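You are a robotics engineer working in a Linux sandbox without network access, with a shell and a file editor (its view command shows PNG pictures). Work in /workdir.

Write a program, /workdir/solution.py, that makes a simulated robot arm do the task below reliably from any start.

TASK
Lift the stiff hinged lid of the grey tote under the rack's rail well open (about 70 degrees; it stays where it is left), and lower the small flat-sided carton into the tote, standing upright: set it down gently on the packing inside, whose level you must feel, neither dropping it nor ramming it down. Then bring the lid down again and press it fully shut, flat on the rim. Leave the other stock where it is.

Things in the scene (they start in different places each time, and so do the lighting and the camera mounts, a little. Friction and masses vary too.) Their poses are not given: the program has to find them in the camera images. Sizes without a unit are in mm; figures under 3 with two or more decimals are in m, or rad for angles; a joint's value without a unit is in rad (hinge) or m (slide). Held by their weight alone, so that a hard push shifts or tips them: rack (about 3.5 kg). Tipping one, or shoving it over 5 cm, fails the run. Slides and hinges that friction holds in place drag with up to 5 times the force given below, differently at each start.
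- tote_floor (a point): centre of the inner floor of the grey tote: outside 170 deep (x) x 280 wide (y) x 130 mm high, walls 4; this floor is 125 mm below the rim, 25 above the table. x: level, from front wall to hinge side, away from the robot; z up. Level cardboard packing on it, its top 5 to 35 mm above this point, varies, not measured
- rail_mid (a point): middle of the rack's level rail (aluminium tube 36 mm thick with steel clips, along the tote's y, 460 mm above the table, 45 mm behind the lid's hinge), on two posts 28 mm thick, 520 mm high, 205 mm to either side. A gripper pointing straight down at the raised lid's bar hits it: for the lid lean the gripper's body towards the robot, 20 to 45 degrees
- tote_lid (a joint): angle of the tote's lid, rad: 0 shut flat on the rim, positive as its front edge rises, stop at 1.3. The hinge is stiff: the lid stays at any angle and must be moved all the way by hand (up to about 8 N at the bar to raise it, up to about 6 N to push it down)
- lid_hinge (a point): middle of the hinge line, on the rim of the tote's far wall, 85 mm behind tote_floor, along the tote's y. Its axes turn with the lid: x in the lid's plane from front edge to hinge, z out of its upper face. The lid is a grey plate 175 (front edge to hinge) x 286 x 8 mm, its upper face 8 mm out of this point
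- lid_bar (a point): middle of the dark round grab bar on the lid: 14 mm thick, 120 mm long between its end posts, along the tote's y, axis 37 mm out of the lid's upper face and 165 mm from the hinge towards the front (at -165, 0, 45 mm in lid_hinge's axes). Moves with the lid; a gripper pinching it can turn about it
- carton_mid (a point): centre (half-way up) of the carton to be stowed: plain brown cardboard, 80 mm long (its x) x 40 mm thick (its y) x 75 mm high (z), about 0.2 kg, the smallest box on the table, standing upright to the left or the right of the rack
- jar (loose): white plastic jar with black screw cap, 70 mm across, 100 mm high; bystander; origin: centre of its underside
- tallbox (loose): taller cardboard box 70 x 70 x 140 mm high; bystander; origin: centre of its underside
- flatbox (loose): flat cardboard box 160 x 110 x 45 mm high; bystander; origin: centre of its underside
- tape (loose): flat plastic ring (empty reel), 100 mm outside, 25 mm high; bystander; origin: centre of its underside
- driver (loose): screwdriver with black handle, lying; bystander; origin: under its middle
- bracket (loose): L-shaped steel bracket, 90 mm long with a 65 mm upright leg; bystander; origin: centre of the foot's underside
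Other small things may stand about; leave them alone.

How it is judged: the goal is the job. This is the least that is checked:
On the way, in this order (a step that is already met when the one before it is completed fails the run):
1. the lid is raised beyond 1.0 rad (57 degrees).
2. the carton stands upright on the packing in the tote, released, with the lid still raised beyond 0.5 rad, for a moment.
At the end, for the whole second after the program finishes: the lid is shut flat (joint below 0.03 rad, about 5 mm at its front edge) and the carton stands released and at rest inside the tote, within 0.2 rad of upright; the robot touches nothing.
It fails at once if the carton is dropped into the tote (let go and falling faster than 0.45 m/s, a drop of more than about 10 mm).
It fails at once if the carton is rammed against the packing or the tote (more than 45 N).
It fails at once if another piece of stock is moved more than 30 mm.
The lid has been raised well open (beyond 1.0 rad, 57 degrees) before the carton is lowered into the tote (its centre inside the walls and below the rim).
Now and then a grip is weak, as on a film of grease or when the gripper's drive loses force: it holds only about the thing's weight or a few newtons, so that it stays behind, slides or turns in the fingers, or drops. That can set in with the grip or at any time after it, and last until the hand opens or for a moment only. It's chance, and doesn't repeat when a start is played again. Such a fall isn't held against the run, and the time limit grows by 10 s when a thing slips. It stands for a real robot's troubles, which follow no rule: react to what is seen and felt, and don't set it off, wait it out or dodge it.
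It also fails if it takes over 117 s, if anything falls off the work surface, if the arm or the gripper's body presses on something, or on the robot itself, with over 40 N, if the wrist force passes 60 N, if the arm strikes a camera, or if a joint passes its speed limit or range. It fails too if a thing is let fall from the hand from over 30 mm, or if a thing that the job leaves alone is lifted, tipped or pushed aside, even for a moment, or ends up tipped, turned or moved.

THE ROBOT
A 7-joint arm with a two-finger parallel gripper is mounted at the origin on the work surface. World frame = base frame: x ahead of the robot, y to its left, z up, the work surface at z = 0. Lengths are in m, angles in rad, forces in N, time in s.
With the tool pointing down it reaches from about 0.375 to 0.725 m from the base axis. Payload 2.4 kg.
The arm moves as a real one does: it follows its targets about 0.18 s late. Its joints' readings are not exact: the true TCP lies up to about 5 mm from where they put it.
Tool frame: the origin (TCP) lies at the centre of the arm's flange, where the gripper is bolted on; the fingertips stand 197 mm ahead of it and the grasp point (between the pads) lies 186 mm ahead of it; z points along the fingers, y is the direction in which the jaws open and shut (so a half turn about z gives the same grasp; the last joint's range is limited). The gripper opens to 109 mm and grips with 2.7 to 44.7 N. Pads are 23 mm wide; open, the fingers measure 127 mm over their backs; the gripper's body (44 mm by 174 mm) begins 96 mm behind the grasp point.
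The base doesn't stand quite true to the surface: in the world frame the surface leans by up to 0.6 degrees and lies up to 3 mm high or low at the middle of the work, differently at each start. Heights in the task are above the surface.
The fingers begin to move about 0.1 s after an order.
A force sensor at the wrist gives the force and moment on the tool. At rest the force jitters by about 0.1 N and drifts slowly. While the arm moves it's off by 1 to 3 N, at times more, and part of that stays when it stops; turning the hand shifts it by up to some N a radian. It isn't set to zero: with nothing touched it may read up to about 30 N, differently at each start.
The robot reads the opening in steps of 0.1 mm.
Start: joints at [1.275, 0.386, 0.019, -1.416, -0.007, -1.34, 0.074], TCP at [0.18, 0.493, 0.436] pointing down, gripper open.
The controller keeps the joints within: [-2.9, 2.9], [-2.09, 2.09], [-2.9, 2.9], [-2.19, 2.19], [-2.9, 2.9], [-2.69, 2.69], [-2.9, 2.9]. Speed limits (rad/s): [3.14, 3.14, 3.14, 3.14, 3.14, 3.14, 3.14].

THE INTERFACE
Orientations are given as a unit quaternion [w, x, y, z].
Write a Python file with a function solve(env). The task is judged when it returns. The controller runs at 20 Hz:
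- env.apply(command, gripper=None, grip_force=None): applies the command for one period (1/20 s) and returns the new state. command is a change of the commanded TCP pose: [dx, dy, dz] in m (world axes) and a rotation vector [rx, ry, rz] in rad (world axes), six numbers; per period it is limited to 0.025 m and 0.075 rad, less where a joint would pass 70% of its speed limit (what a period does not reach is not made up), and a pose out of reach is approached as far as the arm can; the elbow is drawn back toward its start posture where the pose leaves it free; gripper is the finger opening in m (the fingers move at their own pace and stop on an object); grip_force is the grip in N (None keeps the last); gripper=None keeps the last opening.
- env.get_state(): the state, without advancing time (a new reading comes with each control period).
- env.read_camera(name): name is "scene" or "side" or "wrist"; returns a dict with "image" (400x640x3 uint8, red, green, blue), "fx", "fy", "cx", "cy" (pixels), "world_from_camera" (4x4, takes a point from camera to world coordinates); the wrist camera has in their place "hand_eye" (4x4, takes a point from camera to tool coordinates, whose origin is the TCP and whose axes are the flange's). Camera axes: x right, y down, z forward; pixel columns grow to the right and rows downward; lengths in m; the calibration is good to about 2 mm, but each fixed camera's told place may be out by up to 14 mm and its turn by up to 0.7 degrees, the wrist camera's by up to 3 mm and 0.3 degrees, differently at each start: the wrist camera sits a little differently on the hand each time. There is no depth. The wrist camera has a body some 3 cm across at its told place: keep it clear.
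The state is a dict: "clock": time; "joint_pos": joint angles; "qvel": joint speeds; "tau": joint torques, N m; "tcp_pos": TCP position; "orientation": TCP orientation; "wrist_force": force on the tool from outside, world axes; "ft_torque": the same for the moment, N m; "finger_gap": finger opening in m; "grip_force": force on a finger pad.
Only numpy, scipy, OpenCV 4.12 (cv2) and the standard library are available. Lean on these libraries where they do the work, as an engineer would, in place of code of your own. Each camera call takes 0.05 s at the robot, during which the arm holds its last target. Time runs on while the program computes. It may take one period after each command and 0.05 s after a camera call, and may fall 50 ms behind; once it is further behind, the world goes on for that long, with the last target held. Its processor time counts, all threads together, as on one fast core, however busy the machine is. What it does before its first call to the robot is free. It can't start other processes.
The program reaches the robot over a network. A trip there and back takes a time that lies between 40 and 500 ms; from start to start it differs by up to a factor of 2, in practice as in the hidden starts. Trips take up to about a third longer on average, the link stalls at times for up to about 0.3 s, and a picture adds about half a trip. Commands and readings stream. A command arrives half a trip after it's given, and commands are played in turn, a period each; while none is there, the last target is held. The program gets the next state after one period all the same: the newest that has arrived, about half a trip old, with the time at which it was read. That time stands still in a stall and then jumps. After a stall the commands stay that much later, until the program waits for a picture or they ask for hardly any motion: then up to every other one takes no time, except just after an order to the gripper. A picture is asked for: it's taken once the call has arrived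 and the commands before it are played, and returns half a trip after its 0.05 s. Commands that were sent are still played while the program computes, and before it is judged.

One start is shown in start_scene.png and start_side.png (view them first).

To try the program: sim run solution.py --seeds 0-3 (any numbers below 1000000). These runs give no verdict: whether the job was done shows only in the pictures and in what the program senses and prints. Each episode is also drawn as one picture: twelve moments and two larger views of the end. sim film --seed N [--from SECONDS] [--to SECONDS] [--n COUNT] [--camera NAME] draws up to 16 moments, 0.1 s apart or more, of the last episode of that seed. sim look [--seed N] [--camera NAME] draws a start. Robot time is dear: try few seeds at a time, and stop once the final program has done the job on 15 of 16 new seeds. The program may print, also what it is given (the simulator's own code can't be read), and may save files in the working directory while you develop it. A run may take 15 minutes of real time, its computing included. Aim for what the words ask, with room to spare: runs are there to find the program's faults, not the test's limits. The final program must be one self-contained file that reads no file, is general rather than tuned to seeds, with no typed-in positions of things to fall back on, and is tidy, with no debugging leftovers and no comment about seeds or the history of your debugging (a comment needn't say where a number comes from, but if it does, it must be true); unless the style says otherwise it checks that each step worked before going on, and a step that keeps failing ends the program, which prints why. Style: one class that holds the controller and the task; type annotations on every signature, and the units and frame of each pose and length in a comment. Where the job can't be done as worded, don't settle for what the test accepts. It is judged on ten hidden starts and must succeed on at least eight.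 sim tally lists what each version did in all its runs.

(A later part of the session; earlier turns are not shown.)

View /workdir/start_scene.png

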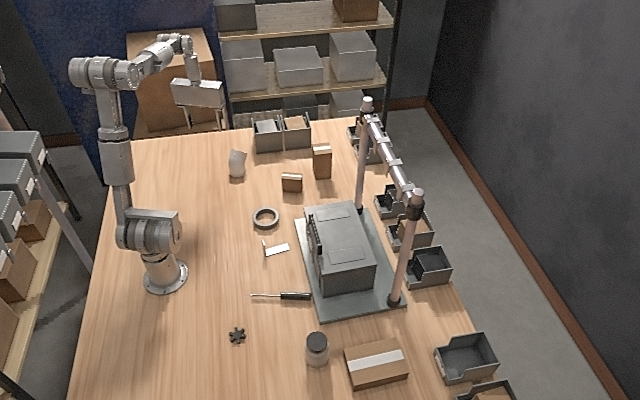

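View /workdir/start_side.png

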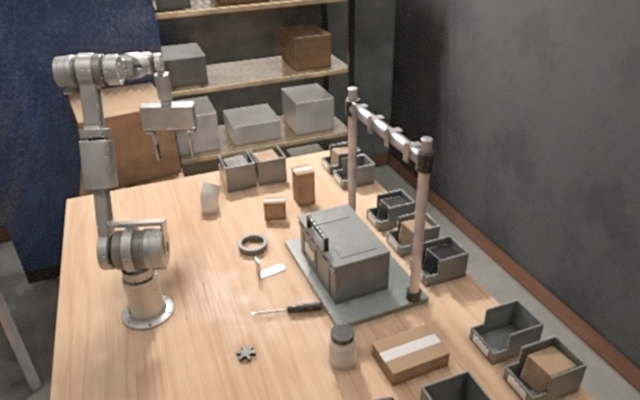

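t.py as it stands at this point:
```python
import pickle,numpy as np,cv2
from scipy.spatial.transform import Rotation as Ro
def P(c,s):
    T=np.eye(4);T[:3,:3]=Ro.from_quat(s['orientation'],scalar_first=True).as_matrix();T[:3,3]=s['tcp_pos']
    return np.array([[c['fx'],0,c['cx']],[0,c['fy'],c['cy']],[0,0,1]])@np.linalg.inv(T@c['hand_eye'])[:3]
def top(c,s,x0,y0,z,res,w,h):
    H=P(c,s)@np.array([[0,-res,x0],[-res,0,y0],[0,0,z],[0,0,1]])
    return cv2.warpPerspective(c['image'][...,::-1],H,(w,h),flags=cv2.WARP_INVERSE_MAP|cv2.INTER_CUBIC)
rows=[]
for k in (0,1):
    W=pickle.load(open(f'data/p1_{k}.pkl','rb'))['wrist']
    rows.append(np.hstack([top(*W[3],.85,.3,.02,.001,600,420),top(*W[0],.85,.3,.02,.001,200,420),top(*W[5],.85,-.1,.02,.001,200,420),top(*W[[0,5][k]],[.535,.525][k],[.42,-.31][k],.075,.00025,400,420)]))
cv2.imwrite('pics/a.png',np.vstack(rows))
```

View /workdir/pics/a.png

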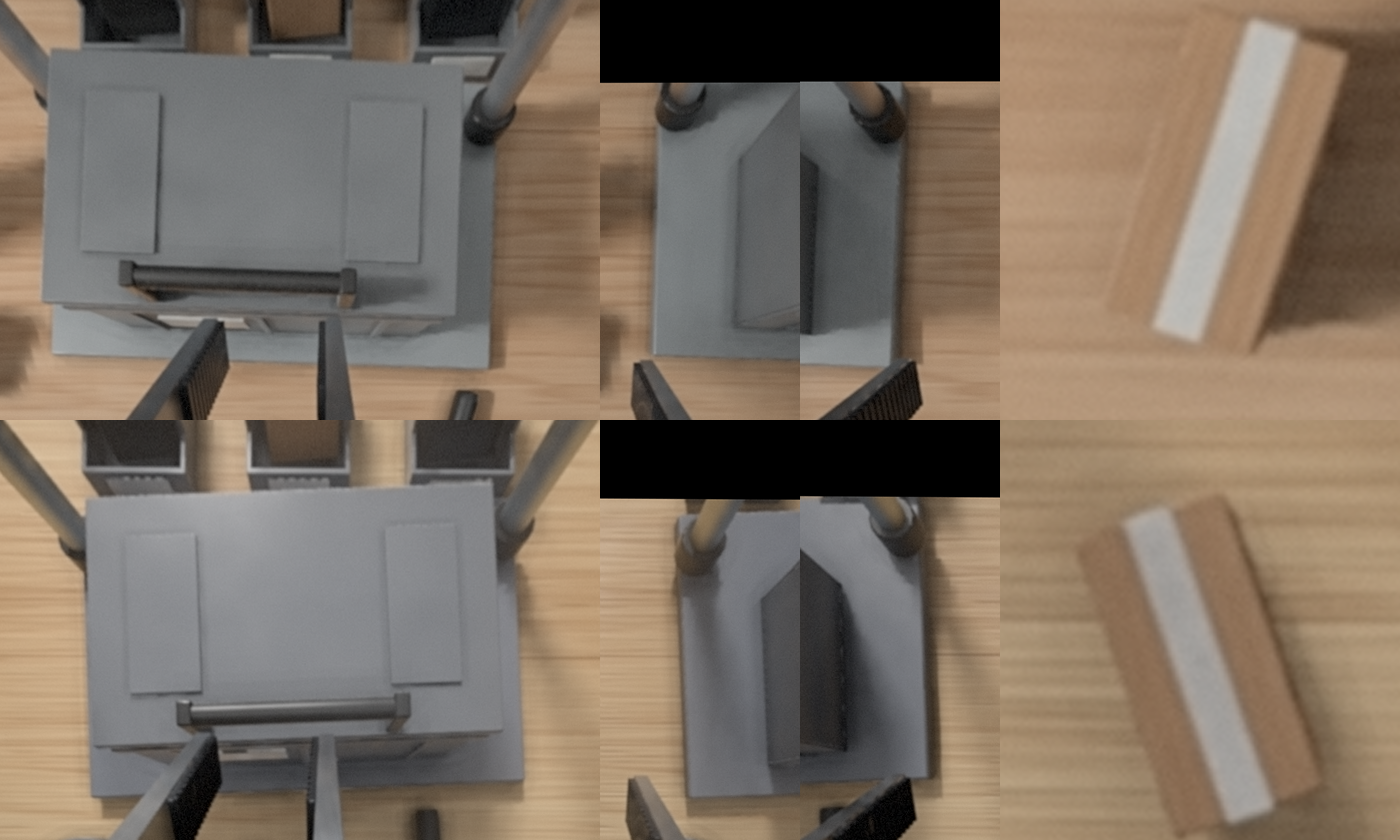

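```bash
cd /workdir; cat > part_vision.py <<'E'
"""Open the tote's lid, stow the carton on the packing inside, and shut the lid.

Lengths are in m, angles in rad, forces in N, times in s. Poses are 4x4 matrices
that take a point from the named frame to the world, unless a comment says otherwise.
  world:  the robot's base frame, z up
  tote:   origin at the middle of the hinge line, x from front wall to hinge, z up
  lid:    the tote frame, turned about its y by the lid's angle
  carton: origin at the middle of the carton's top face, x along its length, z up
  hand:   the tool's axes, with the origin at the grasp point between the pads
"""
from typing import Any, Callable, Optional, Sequence

import cv2
import numpy as np
from scipy.optimize import least_squares
from scipy.spatial.transform import Rotation

Array = np.ndarray
View = dict[str, Array]  # a picture with its projection, see make_view
PatchMean = Callable[[float, float, float, float, float], Array]  # see search_plane

# Tote and rack, m.
HINGE_HEIGHT = 0.150  # above the table
LID_DEPTH, LID_HALF_WIDTH, LID_THICKNESS = 0.175, 0.143, 0.008  # along lid x, y, z
BAR_MID = np.array([-0.165, 0.0, 0.045])  # lid frame
BAR_RADIUS, BAR_HALF_LENGTH = 0.007, 0.060
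POST_X, POST_Y, POST_RADIUS = 0.045, 0.205, 0.014  # tote frame
PLATE_FRONT, PLATE_HALF_WIDTH = -0.200, 0.220  # the rack's base plate, tote frame
PLATE_HEIGHT = 0.020  # above the table

# Carton, m, along its own x, y, z. A pale tape runs along the middle of its top.
CARTON_LENGTH, CARTON_WIDTH, CARTON_HEIGHT = 0.080, 0.040, 0.075
TAPE_WIDTH = 0.0125

GRASP_AHEAD = 0.186  # m from the TCP to the grasp point, along tool z
#CONSTANTS

def pose(position: Sequence[float] = (0, 0, 0), yaw: float = 0.0, pitch: float = 0.0,
         roll: float = 0.0) -> Array:
    """Pose at position (m), turned by yaw, pitch, roll (rad) about its own z, y, x."""
    matrix = np.eye(4)
    matrix[:3, :3] = Rotation.from_euler("ZYX", [yaw, pitch, roll]).as_matrix()
    matrix[:3, 3] = position
    return matrix


def transform(frame: Array, points: Array) -> Array:
    """Points (..., 3; m) given in frame, expressed in the frame's parent."""
    return np.asarray(points) @ frame[:3, :3].T + frame[:3, 3]


def heading(frame: Array) -> float:
    """Yaw (rad, about world z) of the frame's x axis."""
    return float(np.arctan2(frame[1, 0], frame[0, 0]))


def project(view: View, points: Array) -> Array:
    """Pixels (..., 2) of world points (..., 3; m); those behind the lens land far out."""
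    scaled = transform(view["projection"], points)
    depth = scaled[..., 2:]
    return np.where(depth > 0.01, scaled[..., :2] / np.maximum(depth, 0.01), -1e4)


def make_view(shot: dict[str, Any], camera: Array) -> View:
    """Bundle a picture with its camera's pose (world, m)."""
    lens = np.array([[shot["fx"], 0, shot["cx"]], [0, shot["fy"], shot["cy"]], [0, 0, 1]])
    return {
        "colour": np.log(shot["image"].astype(np.float32) + 12.0),  # log red, green, blue
        "usable": np.ones(shot["image"].shape[:2], np.uint8),
        "projection": lens @ np.linalg.inv(camera)[:3],  # world (m) to pixels
        "eye": camera[:3, 3],  # world, m
    }


def mask_gripper(view: View, hand: Array, gap: float) -> None:
    """Mark what the gripper hides, at pose hand (world) and opened by gap (m)."""
    boxes = [((-0.023, 0.023), (-0.090, 0.090), (-0.110, -0.095))]  # hand x, y, z ranges, m
    for side in (-1, 1):
        inner = side * (gap / 2 - 0.003)
        boxes.append(((-0.015, 0.015), (inner, inner + side * 0.016), (-0.096, 0.014)))
        boxes.append(((-0.022, 0.022), (inner, inner + side * 0.035), (-0.096, -0.082)))
    for ranges in boxes:
        corners = np.stack(np.meshgrid(*ranges), -1).reshape(-1, 3)
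        pixels = project(view, transform(hand, corners)).astype(np.int32)
        cv2.fillConvexPoly(view["usable"], cv2.convexHull(pixels), 0)


def search_plane(view: View, score: Callable[[PatchMean], Array], centre: Array, reach: float,
                 cell: float, yaws: Array) -> tuple[float, Array, float]:
    """Slide and turn a pattern over a square of the table, seen as from above.

    The square lies within reach (m) of centre (world x, y; m), in steps of cell (m).
    score gets mean(height, x0, x1, y0, y1): for every position at once, the mean
    (greyness, brightness) of that level patch of the pattern (its own axes; m).
    Returns the best score with its position (world x, y; m) and yaw (rad).
    """
    colour = view["colour"]
    features = np.dstack([np.minimum(colour[..., 2] - colour[..., 0], 0), colour[..., 2]])
    half = round(reach / cell)
    best = (-np.inf, centre[:2], 0.0)
    for yaw in yaws:
        axes = pose(yaw=yaw)[:2, :2] * cell
        corner = centre[:2] - axes @ [half, half]
        planes: dict[float, Array] = {}

        def mean(height: float, x0: float, x1: float, y0: float, y1: float) -> Array:
            if height not in planes:
                grid = np.vstack([np.c_[axes, corner], [0, 0, height], [0, 0, 1]])
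                planes[height] = cv2.warpPerspective(
                    features, view["projection"] @ grid, (2 * half + 1,) * 2,
                    flags=cv2.WARP_INVERSE_MAP | cv2.INTER_LINEAR)
            size = [2 * int(abs(span) / cell / 2) + 1 for span in (x1 - x0, y1 - y0)]
            middle = (half + (x0 + x1) / 2 / cell, half + (y0 + y1) / 2 / cell)
            shift = np.array([[1, 0, middle[0] - half], [0, 1, middle[1] - half]])
            return cv2.warpAffine(cv2.blur(planes[height], size), shift, (2 * half + 1,) * 2,
                                  flags=cv2.WARP_INVERSE_MAP | cv2.INTER_NEAREST)

        _, value, _, place = cv2.minMaxLoc(score(mean))
        if value > best[0]:
            best = (value, corner + axes @ place, float(yaw))
    return best


def rack_score(mean: PatchMean) -> Array:
    """How well the grey base plate's outline stands out from the table (tote axes, m)."""
    band, z, front = 0.016, PLATE_HEIGHT, PLATE_FRONT
    steps = []
    for side in (-1, 1):
        edge = side * PLATE_HALF_WIDTH
        steps.append(mean(z, front, front + band, 0, edge) - mean(z, front - band, front, 0, edge))
        steps.append(mean(z, front, front / 2, edge - side * band, edge)
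                     - mean(z, front, front / 2, edge, edge + side * band))
    greyer = np.array(steps)[..., 0]
    return (greyer.mean(0) + greyer.min(0)) / 2


def tape_score(mean: PatchMean, z: float) -> Array:
    """How well a pale stripe of the tape's size shows on brown, at height z (world, m)."""
    end, edge = CARTON_LENGTH / 2, TAPE_WIDTH / 2
    steps, ends = [], []
    for tip in (-1, 1):
        for side in (-1, 1):
            step = (mean(z, tip * 0.010, tip * end, side * 0.001, side * edge)
                    - mean(z, tip * 0.010, tip * end, side * (edge + 0.001), side * 0.017))
            steps.append(np.minimum(step[..., 0], step[..., 1]))
        step = (mean(z, tip * (end - 0.010), tip * end, -0.005, 0.005)
                - mean(z, tip * end, tip * (end + 0.010), -0.005, 0.005))
        ends.append(step[..., 1])
    flanks = np.min(steps, axis=0)
    return (2 * flanks + np.minimum(ends, flanks).sum(0)) / 4


def line_edges(start: Sequence[float], end: Sequence[float], pieces: int) -> Array:
    """A line cut into pieces (pieces, 2, 3), in the frame and unit of its ends."""
    points = np.linspace(start, end, pieces + 1)
    return np.stack([points[:-1], points[1:]], 1)


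def tube_edges(ends: Array, radius: float, eye: Array, pieces: int) -> Array:
    """The two outlines of a tube between ends, seen from eye (all world, m)."""
    across = np.cross(ends[1] - ends[0], eye - ends[0])
    across *= radius / np.linalg.norm(across)
    return np.vstack([line_edges(*(ends + side * across), pieces) for side in (-1, 1)])


def lid_edges(lid: Array, eye: Array) -> Array:
    """Edges (world, m) of the lid and its bar at pose lid, seen from eye (world, m)."""
    z = LID_THICKNESS if transform(np.linalg.inv(lid), eye)[2] > 0 else 0.0  # face in sight
    x, y = -LID_DEPTH, LID_HALF_WIDTH
    plate = [line_edges((x, -y, face), (x, y, face), 10) for face in (0.0, LID_THICKNESS)]
    plate += [line_edges((x, side, z), (0, side, z), 6) for side in (-y, y)]
    half_bar = np.array([0, BAR_HALF_LENGTH - 0.005, 0])
    bar = transform(lid, np.array([BAR_MID - half_bar, BAR_MID + half_bar]))
    return np.vstack([transform(lid, np.vstack(plate)), tube_edges(bar, BAR_RADIUS, eye, 8)])


def rack_edges(tote: Array, eye: Array) -> Array:
    """Edges (world, m) of the rack with the shut tote, seen from eye (world, m)."""
    x, y, z = PLATE_FRONT, PLATE_HALF_WIDTH, PLATE_HEIGHT - HINGE_HEIGHT
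    lines = [line_edges((0, -LID_HALF_WIDTH, LID_THICKNESS), (0, LID_HALF_WIDTH, LID_THICKNESS), 10),
             line_edges((x, -y, z), (x, y, z), 10)]
    lines += [line_edges((x, side, z), (x / 2, side, z), 3) for side in (-y, y)]
    posts = [tube_edges(transform(tote, np.array([[POST_X, side, -0.05], [POST_X, side, 0.2]])),
                        POST_RADIUS, eye, 5) for side in (-POST_Y, POST_Y)]
    return np.vstack([lid_edges(tote, eye), transform(tote, np.vstack(lines)), *posts])


def tape_edges(carton: Array) -> Array:
    """Edges (world, m) of the tape on the carton at pose carton."""
    x, y = CARTON_LENGTH / 2, TAPE_WIDTH / 2
    lines = [line_edges((-x, side, 0), (x, side, 0), 6) for side in (-y, y)]
    lines += [line_edges((tip, -0.8 * y, 0), (tip, 0.8 * y, 0), 3) for tip in (-x, x)]
    return transform(carton, np.vstack(lines))


def find_edges(view: View, edges: Array, span: float) -> tuple[Array, Array, Array, Array]:
    """Look within span pixels across each model edge (world, m) for one in the picture.

    Returns for each the pixel found, the unit normal in the picture, the contrast
    (log colour per pixel) and whether the edge is in sight.
    """
    ends = project(view, edges)
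    along = ends[:, 1] - ends[:, 0]
    normal = along[:, ::-1] * [1, -1] / (np.linalg.norm(along, axis=1, keepdims=True) + 1e-9)
    offsets = np.arange(-span - 1, span + 1.1, 0.25)
    points = ends[:, None, 0] + np.linspace(0.1, 0.9, 8)[:, None] * along[:, None]
    grid = points[:, :, None] + offsets[:, None] * normal[:, None, None]
    flat = grid.reshape(len(edges), -1, 2).astype(np.float32)
    in_sight = cv2.remap(view["usable"], flat, None, cv2.INTER_NEAREST).all(1)
    profile = cv2.remap(view["colour"], flat, None, cv2.INTER_CUBIC)
    profile = profile.reshape(*grid.shape[:3], 3).mean(1)
    contrast = np.linalg.norm(profile[:, 8:] - profile[:, :-8], axis=2) / 2
    offsets = offsets[4:-4]
    peak = np.argmax(contrast * np.exp(-0.5 * (offsets / max(span, 4.0)) ** 2), axis=1)
    found = ends.mean(1) + offsets[peak, None] * normal
    return found, normal, contrast[np.arange(len(edges)), peak], in_sight


def edge_support(view: View, edges: Array) -> float:
    """Share (0 to 1) of the model edges (world, m) in sight that the picture bears out."""
    found, _, contrast, in_sight = find_edges(view, edges, 3.0)
    miss = np.linalg.norm(found - project(view, edges).mean(1), axis=1)  # pixels
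    votes = np.minimum(contrast / 0.06, 1) * np.clip(1.5 - miss / 2, 0, 1)
    return float(votes[in_sight].sum() / max(in_sight.sum(), len(edges) / 2))


def fit_edges(views: Sequence[View], model: Callable[[Array, Array], Array], guess: Array,
              spread: Sequence[float], spans: Sequence[float]) -> tuple[Array, float]:
    """Fit model(values, eye), a set of edges (world, m), to the views.

    spread is how far each value may be from its guess, in its own unit; spans are the
    pixels searched in each round. Returns the values and their edge support (0 to 1).
    """
    values = guess
    for span in spans:
        matches = [find_edges(view, model(values, view["eye"]), span) for view in views]

        def misses(trial: Array) -> Array:
            parts = [(trial - guess) / spread]
            for view, (found, normal, contrast, in_sight) in zip(views, matches):
                middle = project(view, model(trial, view["eye"])).mean(1)
                parts.append(((middle - found) * normal).sum(1)[in_sight & (contrast > 0.025)])
            return np.concatenate(parts)

        values = least_squares(misses, values, x_scale=spread, loss="cauchy",
                               f_scale=span / 3, max_nfev=8).x
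    support = [edge_support(view, model(values, view["eye"])) for view in views]
    return values, float(np.mean(support))
E
cat > tv.py <<'E'
import pickle,time
from part_vision import *
np.set_printoptions(precision=4,suppress=True,linewidth=170);cv2.setNumThreads(1)
def wv(c,s):
    T=np.eye(4);T[:3,:3]=Rotation.from_quat(s['orientation'],scalar_first=True).as_matrix();T[:3,3]=s['tcp_pos']
    v=make_view(c,T@c['hand_eye']);v['hand']=T@pose((0,0,GRASP_AHEAD));mask_gripper(v,v['hand'],s['finger_gap']);return v
def draw(v,E):
    im=(np.exp(v['colour'])-12).clip(0,255).astype(np.uint8)[...,::-1].copy();im[v['usable']==0,0]=120
    for a,b in project(v,E): cv2.line(im,tuple(((a*.75+b*.25)*16).astype(int)),tuple(((b*.75+a*.25)*16).astype(int)),(0,255,0),1,cv2.LINE_AA,4)
    return im
if __name__=='__main__':
  rows=[]
  for k in (0,1):
    d=pickle.load(open(f'data/p1_{k}.pkl','rb'));W=[wv(*x) for x in d['wrist']]
    for n in ('side','scene'):
        t=time.process_time();r=search_plane(make_view(d[n],d[n]['world_from_camera']),rack_score,np.array([.55,0]),.5,.005,np.arange(-.6,.61,.04));print(n,r,time.process_time()-t)
    t=time.process_time();r=search_plane(W[3],rack_score,r[1],.3,.003,r[2]+np.arange(-.1,.11,.02));print(r,time.process_time()-t)
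    m=lambda p,e:rack_edges(pose(p[:3],p[3]),e)
    for vs in ([1],[2],[3],[4],[1,2,3,4],[3,4]):
        t=time.process_time();p,s=fit_edges([W[i] for i in vs],m,np.r_[r[1],.15,r[2]],[.02,.02,.004,.05],(14,8,4,3));print(vs,p,s,time.process_time()-t)
    ims=[draw(W[i],m(p,W[i]['eye'])) for i in (3,4)]
    for i in (0,5):
        t=time.process_time();r=search_plane(W[i],lambda mean:tape_score(mean,.075),np.array([.5,.36 if i==0 else -.36]),.2,.002,np.arange(-1.57,1.57,.1));print(i,r,time.process_time()-t)
        p,s=fit_edges([W[i]],lambda p,e:tape_edges(pose(p[:3],p[3])),np.r_[r[1],.075,r[2]],[.01,.01,.01,.1],(4,3));print('  ',p,s)
    rows.append(np.hstack(ims))
  cv2.imwrite('pics/a.png',np.vstack(rows))
E
python3 tv.py
```

View /workdir/pics/a.png

```text
side (0.13790418207645416, array([0.68, 0.03]), 5.551115123125783e-16) 0.08094123299999989
scene (0.12463872879743576, array([0.6865, 0.0346]), -0.03999999999999948) 0.06577113599999995
(0.2508874833583832, array([0.6894, 0.0285]), -0.019999999999999463) 0.02669339100000001
[1] [ 0.6884  0.0217  0.1477 -0.0367] 0.9127084568958943 0.06970585100000015
[2] [ 0.6889  0.025   0.1506 -0.0391] 0.7180851063920977 0.06115296999999997
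[3] [ 0.6896  0.0223  0.1489 -0.0357] 0.8522274874944795 0.05826327799999986
[4] [ 0.6928  0.0199  0.1496 -0.0394] 0.780660377371424 0.06119878000000001
[1, 2, 3, 4] [ 0.6896  0.0219  0.1501 -0.0376] 0.7093544263839522 0.2393836760000001
[3, 4] [ 0.6902  0.0217  0.1505 -0.0381] 0.7281843092617514 0.13167222099999987
0 (0.25205206871032715, array([0.4907, 0.3636]), -0.369999999999999) 0.10184425800000008
   [ 0.4896  0.3633  0.0817 -0.3083] 1.0
5 (0.05336920544505119, array([ 0.6348, -0.4449]), 0.3300000000000016) 0.10666448300000031
   [ 0.6332 -0.439   0.0737  0.3246] 0.3638175562079049
side (0.16840560734272003, array([ 0.6811, -0.0248]), 0.04000000000000059) 0.07292804499999983
scene (0.17884090542793274, array([0.685 , 0.0058]), 0.08000000000000063) 0.077318789
(0.23708678781986237, array([ 0.6792, -0.0004]), 0.04000000000000063) 0.03181994699999979
[1] [0.683  0.0019 0.1544 0.0295] 0.8275158616733889 0.07651966900000007
[2] [0.6869 0.0008 0.1459 0.0433] 0.7446808510783031 0.07160838300000005
[3] [0.6837 0.0004 0.1445 0.0383] 0.8019280143332355 0.07079236100000008
[4] [ 0.685  -0.0031  0.1446  0.0402] 0.9065221594697077 0.06281920200000002
[1, 2, 3, 4] [0.6835 0.0004 0.1465 0.0353] 0.7291641387386856 0.24289442099999992
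[3, 4] [0.6843 0.0001 0.1449 0.0364] 0.7943113465562525 0.13481918399999993
0 (0.13108797371387482, array([0.6673, 0.4548]), -0.2699999999999989) 0.10911838600000001
   [ 0.673   0.451   0.0658 -0.255 ] 0.567687262121462
5 (0.31215035915374756, array([ 0.4621, -0.3603]), 0.3300000000000016) 0.10009766499999984
   [ 0.4641 -0.3598  0.0784  0.3363] 1.0
```

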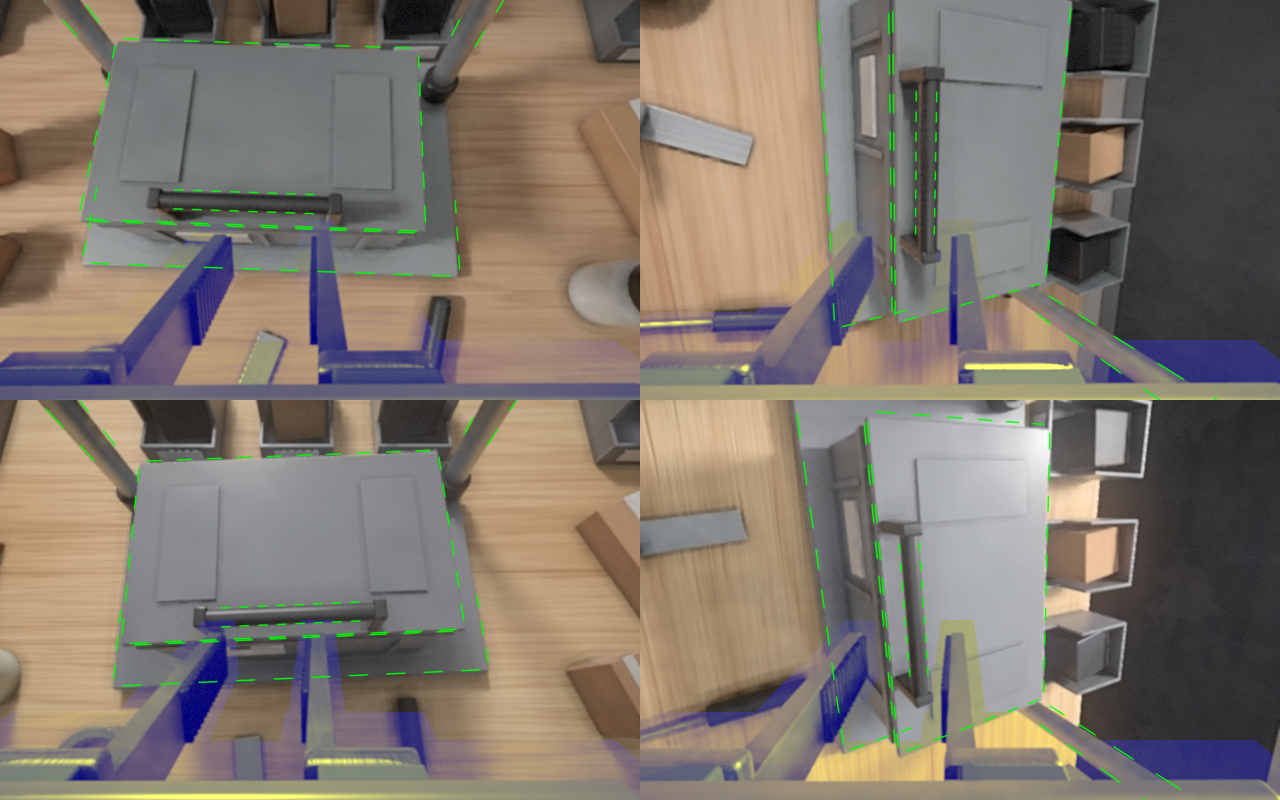

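```bash
cd /workdir; sed -i 's/((-0.023, 0.023), (-0.090, 0.090), (-0.110, -0.095))/((-0.021, 0.021), (-0.090, 0.090), (-0.110, -0.103))/; s/^TAPE_WIDTH = 0.0125/TAPE_WIDTH = 0.013/' part_vision.py
cat > part_const.py <<'E'
PERIOD = 0.05  # s
TURN_RATE = 1.1  # rad/s, the hand's fastest turn

# Working the lid.
LID_OPEN, LID_OPEN_ENOUGH, LID_SHUT = 1.23, 1.15, 0.018  # rad
LID_LEANS = (0.48, 0.61)  # rad, the hand's lean towards the robot at the shut and open lid
LID_RATE = 0.30  # rad/s
BAR_GAP, BAR_GRIP = 0.030, 25.0  # finger opening around the bar, m; grip on it, N
BAR_SEAT = 0.004  # m that the bar sits behind the grasp point, along hand z
PRESS_FORCE = 7.0  # N on top of the hinge's drag that presses the lid on the rim

# Stowing the carton.
CARTON_GAP, CARTON_GRIP = 0.070, 18.0  # finger opening around the carton, m; grip on it, N
CARTON_LEAN = 0.38  # rad, keeps the wrist and its camera in front of the raised lid
CARTON_SEAT = 0.024  # m from the carton's top down to the grasp point
STOW_X = -0.104  # m, the stowed carton's centre, tote frame
PACKING_LOW, PACKING_HIGH = -0.120, -0.090  # m, range of the packing's top, tote z
CARRY_Z = 0.105  # m, the carried carton's top, tote z
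FEEL_SPEED, TOUCH_FORCE = 0.008, 2.5  # m/s downwards; N upwards that count as touching
E
cat > part_task.py <<'E'


class ToteLoader:
    """The arm's controller and the task. A step that keeps failing raises RuntimeError."""

    def __init__(self, env: Any) -> None:
        self.env = env
        self.state: dict[str, Any] = env.get_state()
        self.target = self.hand()  # commanded hand pose, world
        self.tote = np.eye(4)  # tote pose, world; set by locate_tote
        self.bar_trim = np.zeros(3)  # felt correction to the grasp on the bar, world, m
        self.lid_zero = 0.0  # rad, the angle at which the shut lid is seen

    # ---- Controller ----

    def hand(self) -> Array:
        """Measured hand pose (world, m)."""
        tool = pose(self.state["tcp_pos"])
        tool[:3, :3] = Rotation.from_quat(self.state["orientation"], scalar_first=True).as_matrix()
        return tool @ pose((0, 0, GRASP_AHEAD))

    def step(self, goal: Array, gap: Optional[float] = None, grip: Optional[float] = None) -> None:
        """Command hand pose goal (world), finger gap (m) and grip (N) for one period."""
        flange = np.array([0, 0, -GRASP_AHEAD])  # hand frame, m
        shift = transform(goal, flange) - transform(self.target, flange)
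        turn = Rotation.from_matrix(goal[:3, :3] @ self.target[:3, :3].T).as_rotvec()
        self.state = self.env.apply(np.r_[shift, turn], gripper=gap, grip_force=grip)
        self.target = goal

    def move(self, goal: Array, speed: float = 0.35, gap: Optional[float] = None) -> None:
        """Send the hand straight to goal (world), peaking at speed (m/s); gap in m."""
        start = self.target
        shift = goal[:3, 3] - start[:3, 3]
        turn = Rotation.from_matrix(goal[:3, :3] @ start[:3, :3].T).as_rotvec()
        seconds = np.pi / 2 * max(np.linalg.norm(shift) / speed, np.linalg.norm(turn) / TURN_RATE, 0.25)
        for phase in np.linspace(0, np.pi, int(seconds / PERIOD) + 2)[1:]:
            share = (1 - np.cos(phase)) / 2
            between = pose(start[:3, 3] + share * shift)
            between[:3, :3] = Rotation.from_rotvec(share * turn).as_matrix() @ start[:3, :3]
            self.step(between, gap)

    def settle(self) -> Array:
        """Wait until the hand rests at its target; returns the wrist force there (world, N)."""
        recent: dict[float, Array] = {}
        for _ in range(70):
            self.step(self.target)
            recent[self.state["clock"]] = np.r_[self.hand()[:3, 3], self.state["wrist_force"]]
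            last = np.array(list(recent.values())[-4:])
            arrived = np.linalg.norm(last[-1, :3] - self.target[:3, 3]) < 0.010
            if len(recent) >= 8 and arrived and np.ptp(last[:, :3], axis=0).max() < 0.0005:
                return last[:, 3:].mean(0)
        raise RuntimeError("the arm does not reach its target")

    def goto(self, goal: Array, speed: float = 0.35, gap: Optional[float] = None) -> Array:
        """Move through free air to goal (world) and rest; returns the wrist force (world, N).

        Commands are relative, so the target is then tied to the measured pose again.
        """
        self.move(goal, speed, gap)
        force = self.settle()
        self.target = self.hand()
        return force

    def fingers(self, gap: float, grip: float) -> float:
        """Send the fingers to gap (m) with grip (N); returns the gap (m) they stop at."""
        before = self.state["finger_gap"]
        recent: dict[float, float] = {}
        self.step(self.target, gap, grip)
        for tick in range(50):
            self.step(self.target)
            now = recent[self.state["clock"]] = self.state["finger_gap"]
            started = abs(now - before) > 0.002 or tick > 20
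            if abs(now - gap) < 0.001 or (started and np.ptp(list(recent.values())[-4:]) < 0.0003):
                break
        return float(self.state["finger_gap"])

    def holds(self, width: float) -> bool:
        """Whether the fingers stand on something of this width (m)."""
        return bool(-0.004 < self.state["finger_gap"] - width < 0.008)

    def look(self) -> View:
        """A wrist picture, with the hand at rest."""
        shot = self.env.read_camera("wrist")
        self.state = self.env.get_state()
        view = make_view(shot, self.hand() @ pose((0, 0, -GRASP_AHEAD)) @ shot["hand_eye"])
        mask_gripper(view, self.hand(), self.state["finger_gap"])
        return view

    # ---- Hand poses ----

    @staticmethod
    def leaning(frame: Array, position: Sequence[float], lean: float) -> Array:
        """Hand pose (world) at position (frame, m): jaws along y, body lean (rad) to -x."""
        return frame @ pose(position, pitch=-lean, roll=np.pi)

    def at_bar(self, angle: float, back: float = 0.0) -> Array:
        """Hand pose (world) on the bar of the lid at angle (rad), drawn back (m) along hand z."""
        bar = transform(pose(pitch=angle), BAR_MID)
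        lean = float(np.interp(angle, (0.3, LID_OPEN), LID_LEANS))
        across_bar = pose((0, 0, BAR_SEAT - back), yaw=-np.pi / 2)
        return pose(self.bar_trim) @ self.leaning(self.tote, bar, lean) @ across_bar

    def at_carton(self, carton: Array, above: float = 0.0) -> Array:
        """Hand pose (world) that grips a carton at pose carton, raised by above (m)."""
        return self.leaning(carton, (0, 0, above - CARTON_SEAT), CARTON_LEAN)

    # ---- Finding things ----

    def sight_tote(self) -> None:
        """Set the tote's rough pose from the fixed cameras, searching the arm's whole reach."""
        ahead, reach = np.array([0.55, 0.0]), 0.5  # searched square, world x, y; m
        for _ in range(3):
            finds = []
            for name in ("scene", "side"):
                shot = self.env.read_camera(name)
                finds.append(search_plane(make_view(shot, shot["world_from_camera"]), rack_score,
                                          ahead, reach, 0.005, np.arange(-0.6, 0.61, 0.04)))
            score, place, yaw = max(finds, key=lambda find: find[0])
            if score > 0.05:
                self.tote = pose((*place, HINGE_HEIGHT), yaw)
                return
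        raise RuntimeError("the fixed cameras do not show the rack")

    def fit_tote(self, views: Sequence[View], spans: Sequence[float]) -> float:
        """Refine the shut tote's pose within spans (pixels); returns the edge support."""
        guess = np.r_[self.tote[:2, 3], HINGE_HEIGHT, heading(self.tote)]  # world x, y, z, yaw
        values, support = fit_edges(views, lambda v, eye: rack_edges(pose(v[:3], v[3]), eye),
                                    guess, (0.02, 0.02, 0.004, 0.05), spans)
        self.tote = pose(values[:3], values[3])
        return support

    def locate_tote(self) -> None:
        """Measure the tote's pose from two wrist views, ending above the bar."""
        for _ in range(3):
            self.goto(self.leaning(self.tote, (-0.215, 0.02, 0.135), 0.48), gap=BAR_GAP)
            front = self.look()
            _, place, yaw = search_plane(front, rack_score, self.tote[:2, 3], 0.3, 0.003,
                                         heading(self.tote) + np.arange(-0.14, 0.15, 0.02))
            self.tote = pose((*place, HINGE_HEIGHT), yaw)
            if self.fit_tote([front], (14, 8, 4, 3)) < 0.5:
                continue
            self.goto(self.at_bar(0.0, back=0.07))
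            above = self.look()
            if self.fit_tote([front, above], (10, 6, 4)) > 0.4:
                self.lid_zero = self.lid_angle(above, 0.0, 0.05)
                return
        raise RuntimeError("the wrist camera cannot make out the tote")

    def lid_angle(self, view: View, middle: float, within: float) -> float:
        """The lid's angle (rad) in view, sought no further than within (rad) from middle."""
        def model(angle: Array, eye: Array) -> Array:
            return lid_edges(self.tote @ pose(pitch=angle[0]), eye)

        angles = np.arange(max(middle - within, -0.05), min(middle + within, 1.35), 0.006)[:, None]
        guess = max(angles, key=lambda angle: edge_support(view, model(angle, view["eye"])))
        angle, support = fit_edges([view], model, guess, (0.02,), (5, 3))
        return float(angle[0]) - self.lid_zero

    def carton_in_view(self, view: View, near: Array, reach: float, top: float) -> Optional[Array]:
        """Pose (world) of the upright carton within reach (m) of near (world x, y; m).

        top is the height (world, m) at which its top face is expected.
        """
        score, place, yaw = search_plane(view, lambda mean: tape_score(mean, top), near,
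                                         reach + 0.05, 0.002, np.arange(0, np.pi, 0.08))
        values, support = fit_edges([view], lambda v, _: tape_edges(pose(v[:3], v[3])),
                                    np.r_[place, top, yaw], (0.01, 0.01, 0.002, 0.1), (6, 3))
        if score < 0.1 or support < 0.75:
            return None
        outward = (np.arctan2(values[1], values[0]) + heading(self.tote)) / 2
        return pose(values[:3], outward + (values[3] - outward + np.pi / 2) % np.pi - np.pi / 2)

    def survey(self, side: int) -> Optional[Array]:
        """Look for the carton left (+1) or right (-1) of the rack; returns its pose (world)."""
        self.goto(self.leaning(self.tote, (-0.23, side * 0.34, 0.12), CARTON_LEAN), gap=0.109)
        top = self.tote[2, 3] - HINGE_HEIGHT + CARTON_HEIGHT
        return self.carton_in_view(self.look(), self.target[:2, 3], 0.22, top)

    def carton_in_hand(self, expected: Array) -> Optional[Array]:
        """The gripped carton's pose in the hand frame (m), if it is seen near expected."""
        view = self.look()
        frame = self.hand() @ expected
        pivot = pose((0, 0, CARTON_SEAT))

        def slip(values: Array) -> Array:
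            return pose(values[:3] - pivot[:3, 3], values[4], values[3]) @ pivot

        values, support = fit_edges([view], lambda v, _: tape_edges(frame @ slip(v)), np.zeros(5),
                                    (0.01, 0.005, 0.01, 0.15, 0.05), (12, 8, 4, 3))
        return expected @ slip(values) if support > 0.7 and self.holds(CARTON_WIDTH) else None

    # ---- The lid ----

    def grasp_bar(self, angle: float) -> Optional[Array]:
        """Pinch the bar of the lid at angle (rad); returns the unloaded wrist force (world, N)."""
        tare = self.goto(self.at_bar(angle), 0.10, BAR_GAP)
        self.fingers(0.0, 6.0)
        for tick in range(30):
            jaws = self.target[:3, 1]
            push = (self.state["wrist_force"] - tare) @ jaws
            if tick >= 8 and abs(push) < 2.0:
                break
            self.bar_trim += jaws * np.clip(push * 2e-5, -2e-4, 2e-4)
            self.step(self.at_bar(angle), grip=BAR_GRIP if tick == 0 else None)
        return tare if self.holds(2 * BAR_RADIUS) else None

    def follow_lid(self, angle: float, tare: Array) -> float:
        """Lead the bar to angle (rad) for a period, yielding to any pull towards the hinge.

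        Returns the lid's push on the hand (N) in the direction of opening, less tare (world, N).
        """
        spoke = (self.tote @ pose(pitch=angle))[:3, :3] @ BAR_MID / np.linalg.norm(BAR_MID)
        force = self.state["wrist_force"] - tare
        strain = force @ spoke
        self.bar_trim += spoke * np.clip((strain - np.clip(strain, -3, 3)) * 1.5e-5, -2e-4, 2e-4)
        self.step(self.at_bar(angle))
        return float(force @ np.cross(self.tote[:3, 1], spoke))

    def swing_lid(self, start: float, end: float, tare: Array) -> tuple[float, float]:
        """Turn the held lid from start towards end (rad), until it jams or the bar is lost.

        Returns the angle (rad) the hand got to and the lid's last push on it (N).
        """
        angle, pushes = start, [0.0]
        while abs(end - angle) > 1e-6 and self.state["finger_gap"] > BAR_RADIUS and abs(pushes[-1]) < 45:
            rate = min(LID_RATE, 0.03 + np.sqrt(min(abs(angle - start), abs(end - angle))))
            angle += np.clip(end - angle, -rate * PERIOD, rate * PERIOD)
            pushes.append(self.follow_lid(angle, tare))
        return angle, float(np.median(pushes[-10:]))

    def press_lid(self, start: float, drag: float, tare: Array) -> bool:
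        """Creep down from start (rad) until the rim adds PRESS_FORCE to drag (N), then ease off."""
        angle, pressed = start, 0
        while angle > -0.07 and pressed < 2 and self.state["finger_gap"] > BAR_RADIUS:
            angle -= 0.04 * PERIOD
            pressed = pressed + 1 if self.follow_lid(angle, tare) > drag + PRESS_FORCE else 0
        self.move(self.at_bar(angle + 0.015))
        return pressed == 2

    def release_bar(self, angle: float) -> float:
        """Let go of the bar at angle (rad) and back off; returns the lid's angle as seen (rad)."""
        self.fingers(BAR_GAP, BAR_GRIP)
        self.goto(self.at_bar(angle, back=0.07), 0.15)
        return self.lid_angle(self.look(), angle, 1.4)

    def open_lid(self) -> float:
        """Raise the shut lid; returns the angle (rad) it is left at."""
        angle = 0.0
        for _ in range(4):
            tare = self.grasp_bar(angle)
            if tare is not None:
                angle, _ = self.swing_lid(angle, LID_OPEN, tare)
                self.settle()
            angle = self.release_bar(angle)
            if angle > LID_OPEN_ENOUGH:
                return angle
            self.goto(self.at_bar(angle, back=0.07))
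        raise RuntimeError("the lid does not come open")

    def shut_lid(self, angle: float) -> None:
        """Bring the lid down from angle (rad) and press it on the rim."""
        for _ in range(4):
            self.goto(self.at_bar(angle, back=0.07), gap=BAR_GAP)
            angle = self.lid_angle(self.look(), angle, 0.3)
            tare = self.grasp_bar(angle)
            pressed = False
            if tare is not None:
                angle, drag = self.swing_lid(angle, min(angle, 0.04), tare)
                if angle < 0.041:
                    pressed, angle = self.press_lid(angle, drag, tare), 0.0
            angle = self.release_bar(angle)
            if pressed and angle < LID_SHUT:
                return
        raise RuntimeError("the lid does not shut")

    # ---- The carton ----

    def feel_down(self, depth: float, tare: Array) -> bool:
        """Lower the carton by up to depth (m) until it touches; tare is the free force (world, N)."""
        lifts = [tare[2]] * 20
        for _ in range(int(depth / FEEL_SPEED / PERIOD)):
            self.step(pose((0, 0, -FEEL_SPEED * PERIOD)) @ self.target)
            lifts.append(self.state["wrist_force"][2])
            if min(lifts[-2:]) - np.median(lifts[-20:-5]) > TOUCH_FORCE:
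                self.step(pose((0, 0, self.hand()[2, 3] - self.target[2, 3])) @ self.target)
                self.settle()
                return True
        return False

    def stow_carton(self, carton: Array) -> None:
        self.goto(self.at_carton(carton, 0.18), gap=CARTON_GAP)
        self.goto(self.at_carton(carton, 0.07))
        carton = self.carton_in_view(self.look(), carton[:2, 3], 0.03, carton[2, 3])
        self.goto(self.at_carton(carton), 0.12)
        self.fingers(0.0, CARTON_GRIP)
        seat = self.carton_in_hand(np.linalg.inv(self.hand()) @ carton)
        self.goto(self.at_carton(carton, self.tote[2, 3] + CARRY_Z - carton[2, 3]), 0.25)
        self.carton_in_hand(seat)
        self.goto(self.at_carton(self.tote @ pose((STOW_X - 0.01, 0, CARRY_Z))), 0.3)
        self.carton_in_hand(seat)
        tare = self.goto(self.at_carton(self.tote @ pose((STOW_X, 0, PACKING_HIGH + CARTON_HEIGHT + 0.010))), 0.12)
        print(self.feel_down(0.052, tare))
        self.carton_in_hand(seat)
        self.fingers(CARTON_GAP, CARTON_GRIP)
        top = (self.hand() @ seat)
        self.goto(self.at_carton(self.tote @ pose((STOW_X - 0.02, 0, CARRY_Z))), 0.2)
        self.carton_in_view(self.look(), top[:2, 3], 0.03, top[2, 3])

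    def run(self) -> None:
        """Do the whole job."""
        self.sight_tote()
        carton = self.survey(1)
        self.locate_tote()
        angle = self.open_lid()
        clear = self.leaning(self.tote, (-0.17, 0, 0.17), CARTON_LEAN)
        self.move(clear @ pose(yaw=-1.0))
        if carton is None:
            carton = self.survey(-1)
        self.stow_carton(carton)
        self.move(clear @ pose(yaw=-0.5))
        self.shut_lid(angle)


def solve(env: Any) -> None:
    """Entry point: do the job, or say why it was given up."""
    try:
        ToteLoader(env).run()
    except RuntimeError as reason:
        print(f"Stopped: {reason}")
E
cat > part_dev.py <<'E'

# ---- development wrapper ----
import pickle, os, functools, traceback
np.set_printoptions(precision=4,suppress=True,linewidth=170)
LOG={'steps':[],'views':[],'ev':[],'fixed':[]}; STACK=['']; CLK=[0]
def fmt(r):
    if isinstance(r,np.ndarray) and r.shape==(4,4): return f"P{r[:3,3]}{Rotation.from_matrix(r[:3,:3]).as_euler('ZYX').round(3)}"
    if isinstance(r,tuple): return '('+', '.join(fmt(x) for x in r)+')'
    if isinstance(r,float): return f'{r:.4f}'
    return str(r)
def wrap(f,show):
    @functools.wraps(f)
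    def g(*a,**k):
        STACK.append(f.__name__)
        try: r=f(*a,**k)
        finally: STACK.pop()
        line=f"{CLK[0]:6.2f} {'  '*(len(STACK)-1)}{f.__name__} -> {fmt(r)}"
        LOG['ev'].append(line)
        return r
    return g
for n,f in list(vars(ToteLoader).items()):
    if callable(f) and not isinstance(f,staticmethod) and not n.startswith(('at_','__')) and n not in ('hand','step','move','settle','goto','holds','look','follow_lid','table'): setattr(ToteLoader,n,wrap(f,1))
fit_edges=wrap(fit_edges,1);search_plane=wrap(search_plane,1)
_st,_lk,_mv=ToteLoader.step,ToteLoader.look,make_view
def st(self,*a,**k):
    _st(self,*a,**k);CLK[0]=self.state['clock'];LOG['steps'].append((STACK[-1],self.target,self.hand(),self.state,self.bar_trim.copy()))
def make_view(shot,cam):
    LOG['last']=(shot,cam)
    if 'hand_eye' not in shot: LOG['fixed'].append(shot)
    return _mv(shot,cam)
def lk(self):
    v=_lk(self);CLK[0]=self.state['clock'];LOG['views'].append((STACK[-1],*LOG['last'],self.hand(),self.state,self.tote));return v
ToteLoader.step,ToteLoader.look=st,lk
_solve=solve
def solve(env):
    try: _solve(env)
    except Exception: traceback.print_exc(); print(traceback.format_exc())
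    finally:
        k=len([f for f in os.listdir('data') if f.startswith('r_')]);print('log',k)
        pickle.dump(LOG,open(f'data/r_{k}.pkl','wb'))
E
cat > build.py <<'E'
s=open('part_vision.py').read().replace('#CONSTANTS\n',open('part_const.py').read()+'\n')+open('part_task.py').read()
open('solution.py','w').write(s);open('dev.py','w').write(s+open('part_dev.py').read())
E
cat > show.py <<'E'
import sys,pickle,numpy as np,cv2
np.set_printoptions(precision=1,suppress=True,linewidth=170)
L=pickle.load(open(f'data/r_{sys.argv[1]}.pkl','rb'))
if len(sys.argv)==2:
    print('\n'.join(L['ev']));I=[]
    for v in L['views']:
        im=cv2.resize(v[1]['image'][...,::-1],(480,300),interpolation=cv2.INTER_AREA);cv2.putText(im,f"{len(I)} {v[0]} {v[4]['clock']:.1f}",(5,15),0,.5,(0,255,0));I.append(im)
    while len(I)%3:I.append(I[0]*0)
    cv2.imwrite('pics/a.png',np.vstack([np.hstack(I[i:i+3]) for i in range(0,len(I),3)]))
else:
    a,b,k=float(sys.argv[2]),float(sys.argv[3]),int(sys.argv[4]);S=[x for x in L['steps'] if a<=x[3]['clock']<=b];f0=S[0][3]['wrist_force']
    for n,t,h,s,tr in S[::k]:print(f"{s['clock']:.2f} {n[:10]}",h[:3,3]*1e3,(t-h)[:3,3]*1e3,'F',s['wrist_force']-f0,f"g{s['finger_gap']*1e3:.1f} {s['grip_force']:.1f}",tr*1e3)
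E
python3 build.py; sim run dev.py --seeds 0; python3 show.py 0
```

View /workdir/pics/a.png

```text
seed 0: ran (65.64 s, 1.02 s of it while the program computed)
  peaks (forces smoothed over 0.04 s; joint_speed as a share of its limit): {'wrist_N': 24.29, 'joint_speed': 0.59}
  printed:
    False
    log 0
seed 0 drawn, picture: /workdir/pics/film_4_0.png
1 run
  0.00     search_plane -> (0.1246, [0.6865 0.0346], -0.0400)
  0.00     search_plane -> (0.1379, [0.68 0.03], 0.0000)
  0.00   sight_tote -> None
  4.25       search_plane -> (0.2829, [0.4893 0.3636], 2.8000)
  4.25       fit_edges -> ([0.4902 0.3636 0.0761 2.8329], 1.0000)
  4.25     carton_in_view -> P[0.4902 0.3636 0.0761][-0.309  0.     0.   ]
  4.25   survey -> P[0.4902 0.3636 0.0761][-0.309  0.     0.   ]
  7.56     search_plane -> (0.2763, [0.6858 0.0238], -0.0400)
  7.56       fit_edges -> ([ 0.6895  0.0216  0.1477 -0.0356], 0.8144)
  7.56     fit_tote -> 0.8144
 10.92       fit_edges -> ([ 0.6904  0.0212  0.1504 -0.0403], 0.6756)
 10.92     fit_tote -> 0.6756
 10.92       fit_edges -> ([0.0098], 0.6400)
 10.92     lid_angle -> 0.0098
 10.92   locate_tote -> None
 13.35       fingers -> 0.0138
 14.85     grasp_bar -> [  4.1072  11.9843 -20.1477]
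 19.30     swing_lid -> (1.2300, -7.2985)
 20.40       fingers -> 0.0293
 22.09         fit_edges -> ([1.2476], 0.6667)
 22.09       lid_angle -> 1.2378
 22.09     release_bar -> 1.2378
 22.09   open_lid -> 1.2378
 27.38       search_plane -> (0.2703, [0.4921 0.363 ], 2.8000)
 27.38       fit_edges -> ([0.4899 0.3631 0.0777 2.8321], 1.0000)
 27.38     carton_in_view -> P[0.4899 0.3631 0.0777][-0.309  0.     0.   ]
 29.57     fingers -> 0.0399
 29.92       fit_edges -> ([ 0.0034  0.0007 -0.0148  0.0008  0.0011], 0.9589)
 29.92     carton_in_hand -> P[ 0.0071  0.     -0.0077][ 0.001 -0.381  3.139]
 32.38       fit_edges -> ([ 0.0003 -0.0001  0.0009 -0.0112 -0.0016], 0.9416)
 32.38     carton_in_hand -> P[ 0.0074  0.0001 -0.0085][ 0.002 -0.369  3.138]
 35.88       fit_edges -> ([ 0.0071  0.0015  0.0022 -0.0152  0.0433], 0.5440)
 35.88     carton_in_hand -> None
 44.43     feel_down -> False
 44.84       fit_edges -> ([0. 0. 0. 0. 0.], 0.0761)
 44.84     carton_in_hand -> None
 45.73     fingers -> 0.0695
 48.05       search_plane -> (0.0026, [ 0.6128 -0.03  ], 0.1600)
 48.05       fit_edges -> ([ 0.6157 -0.0297  0.0791  0.1595], 0.1412)
 48.05     carton_in_view -> None
 48.05   stow_carton -> None
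 51.51       fit_edges -> ([1.2481], 0.7969)
 51.51     lid_angle -> 1.2384
 54.02       fingers -> 0.0138
 55.52     grasp_bar -> [  4.0627  11.9263 -20.0678]
 59.88     swing_lid -> (0.0400, 4.3590)
 61.57     press_lid -> True
 62.08       fingers -> 0.0291
 64.02         fit_edges -> ([-0.0494], 0.8228)
 64.02       lid_angle -> -0.0591
 64.02     release_bar -> -0.0591
 64.02   shut_lid -> None
 64.02 run -> None
```

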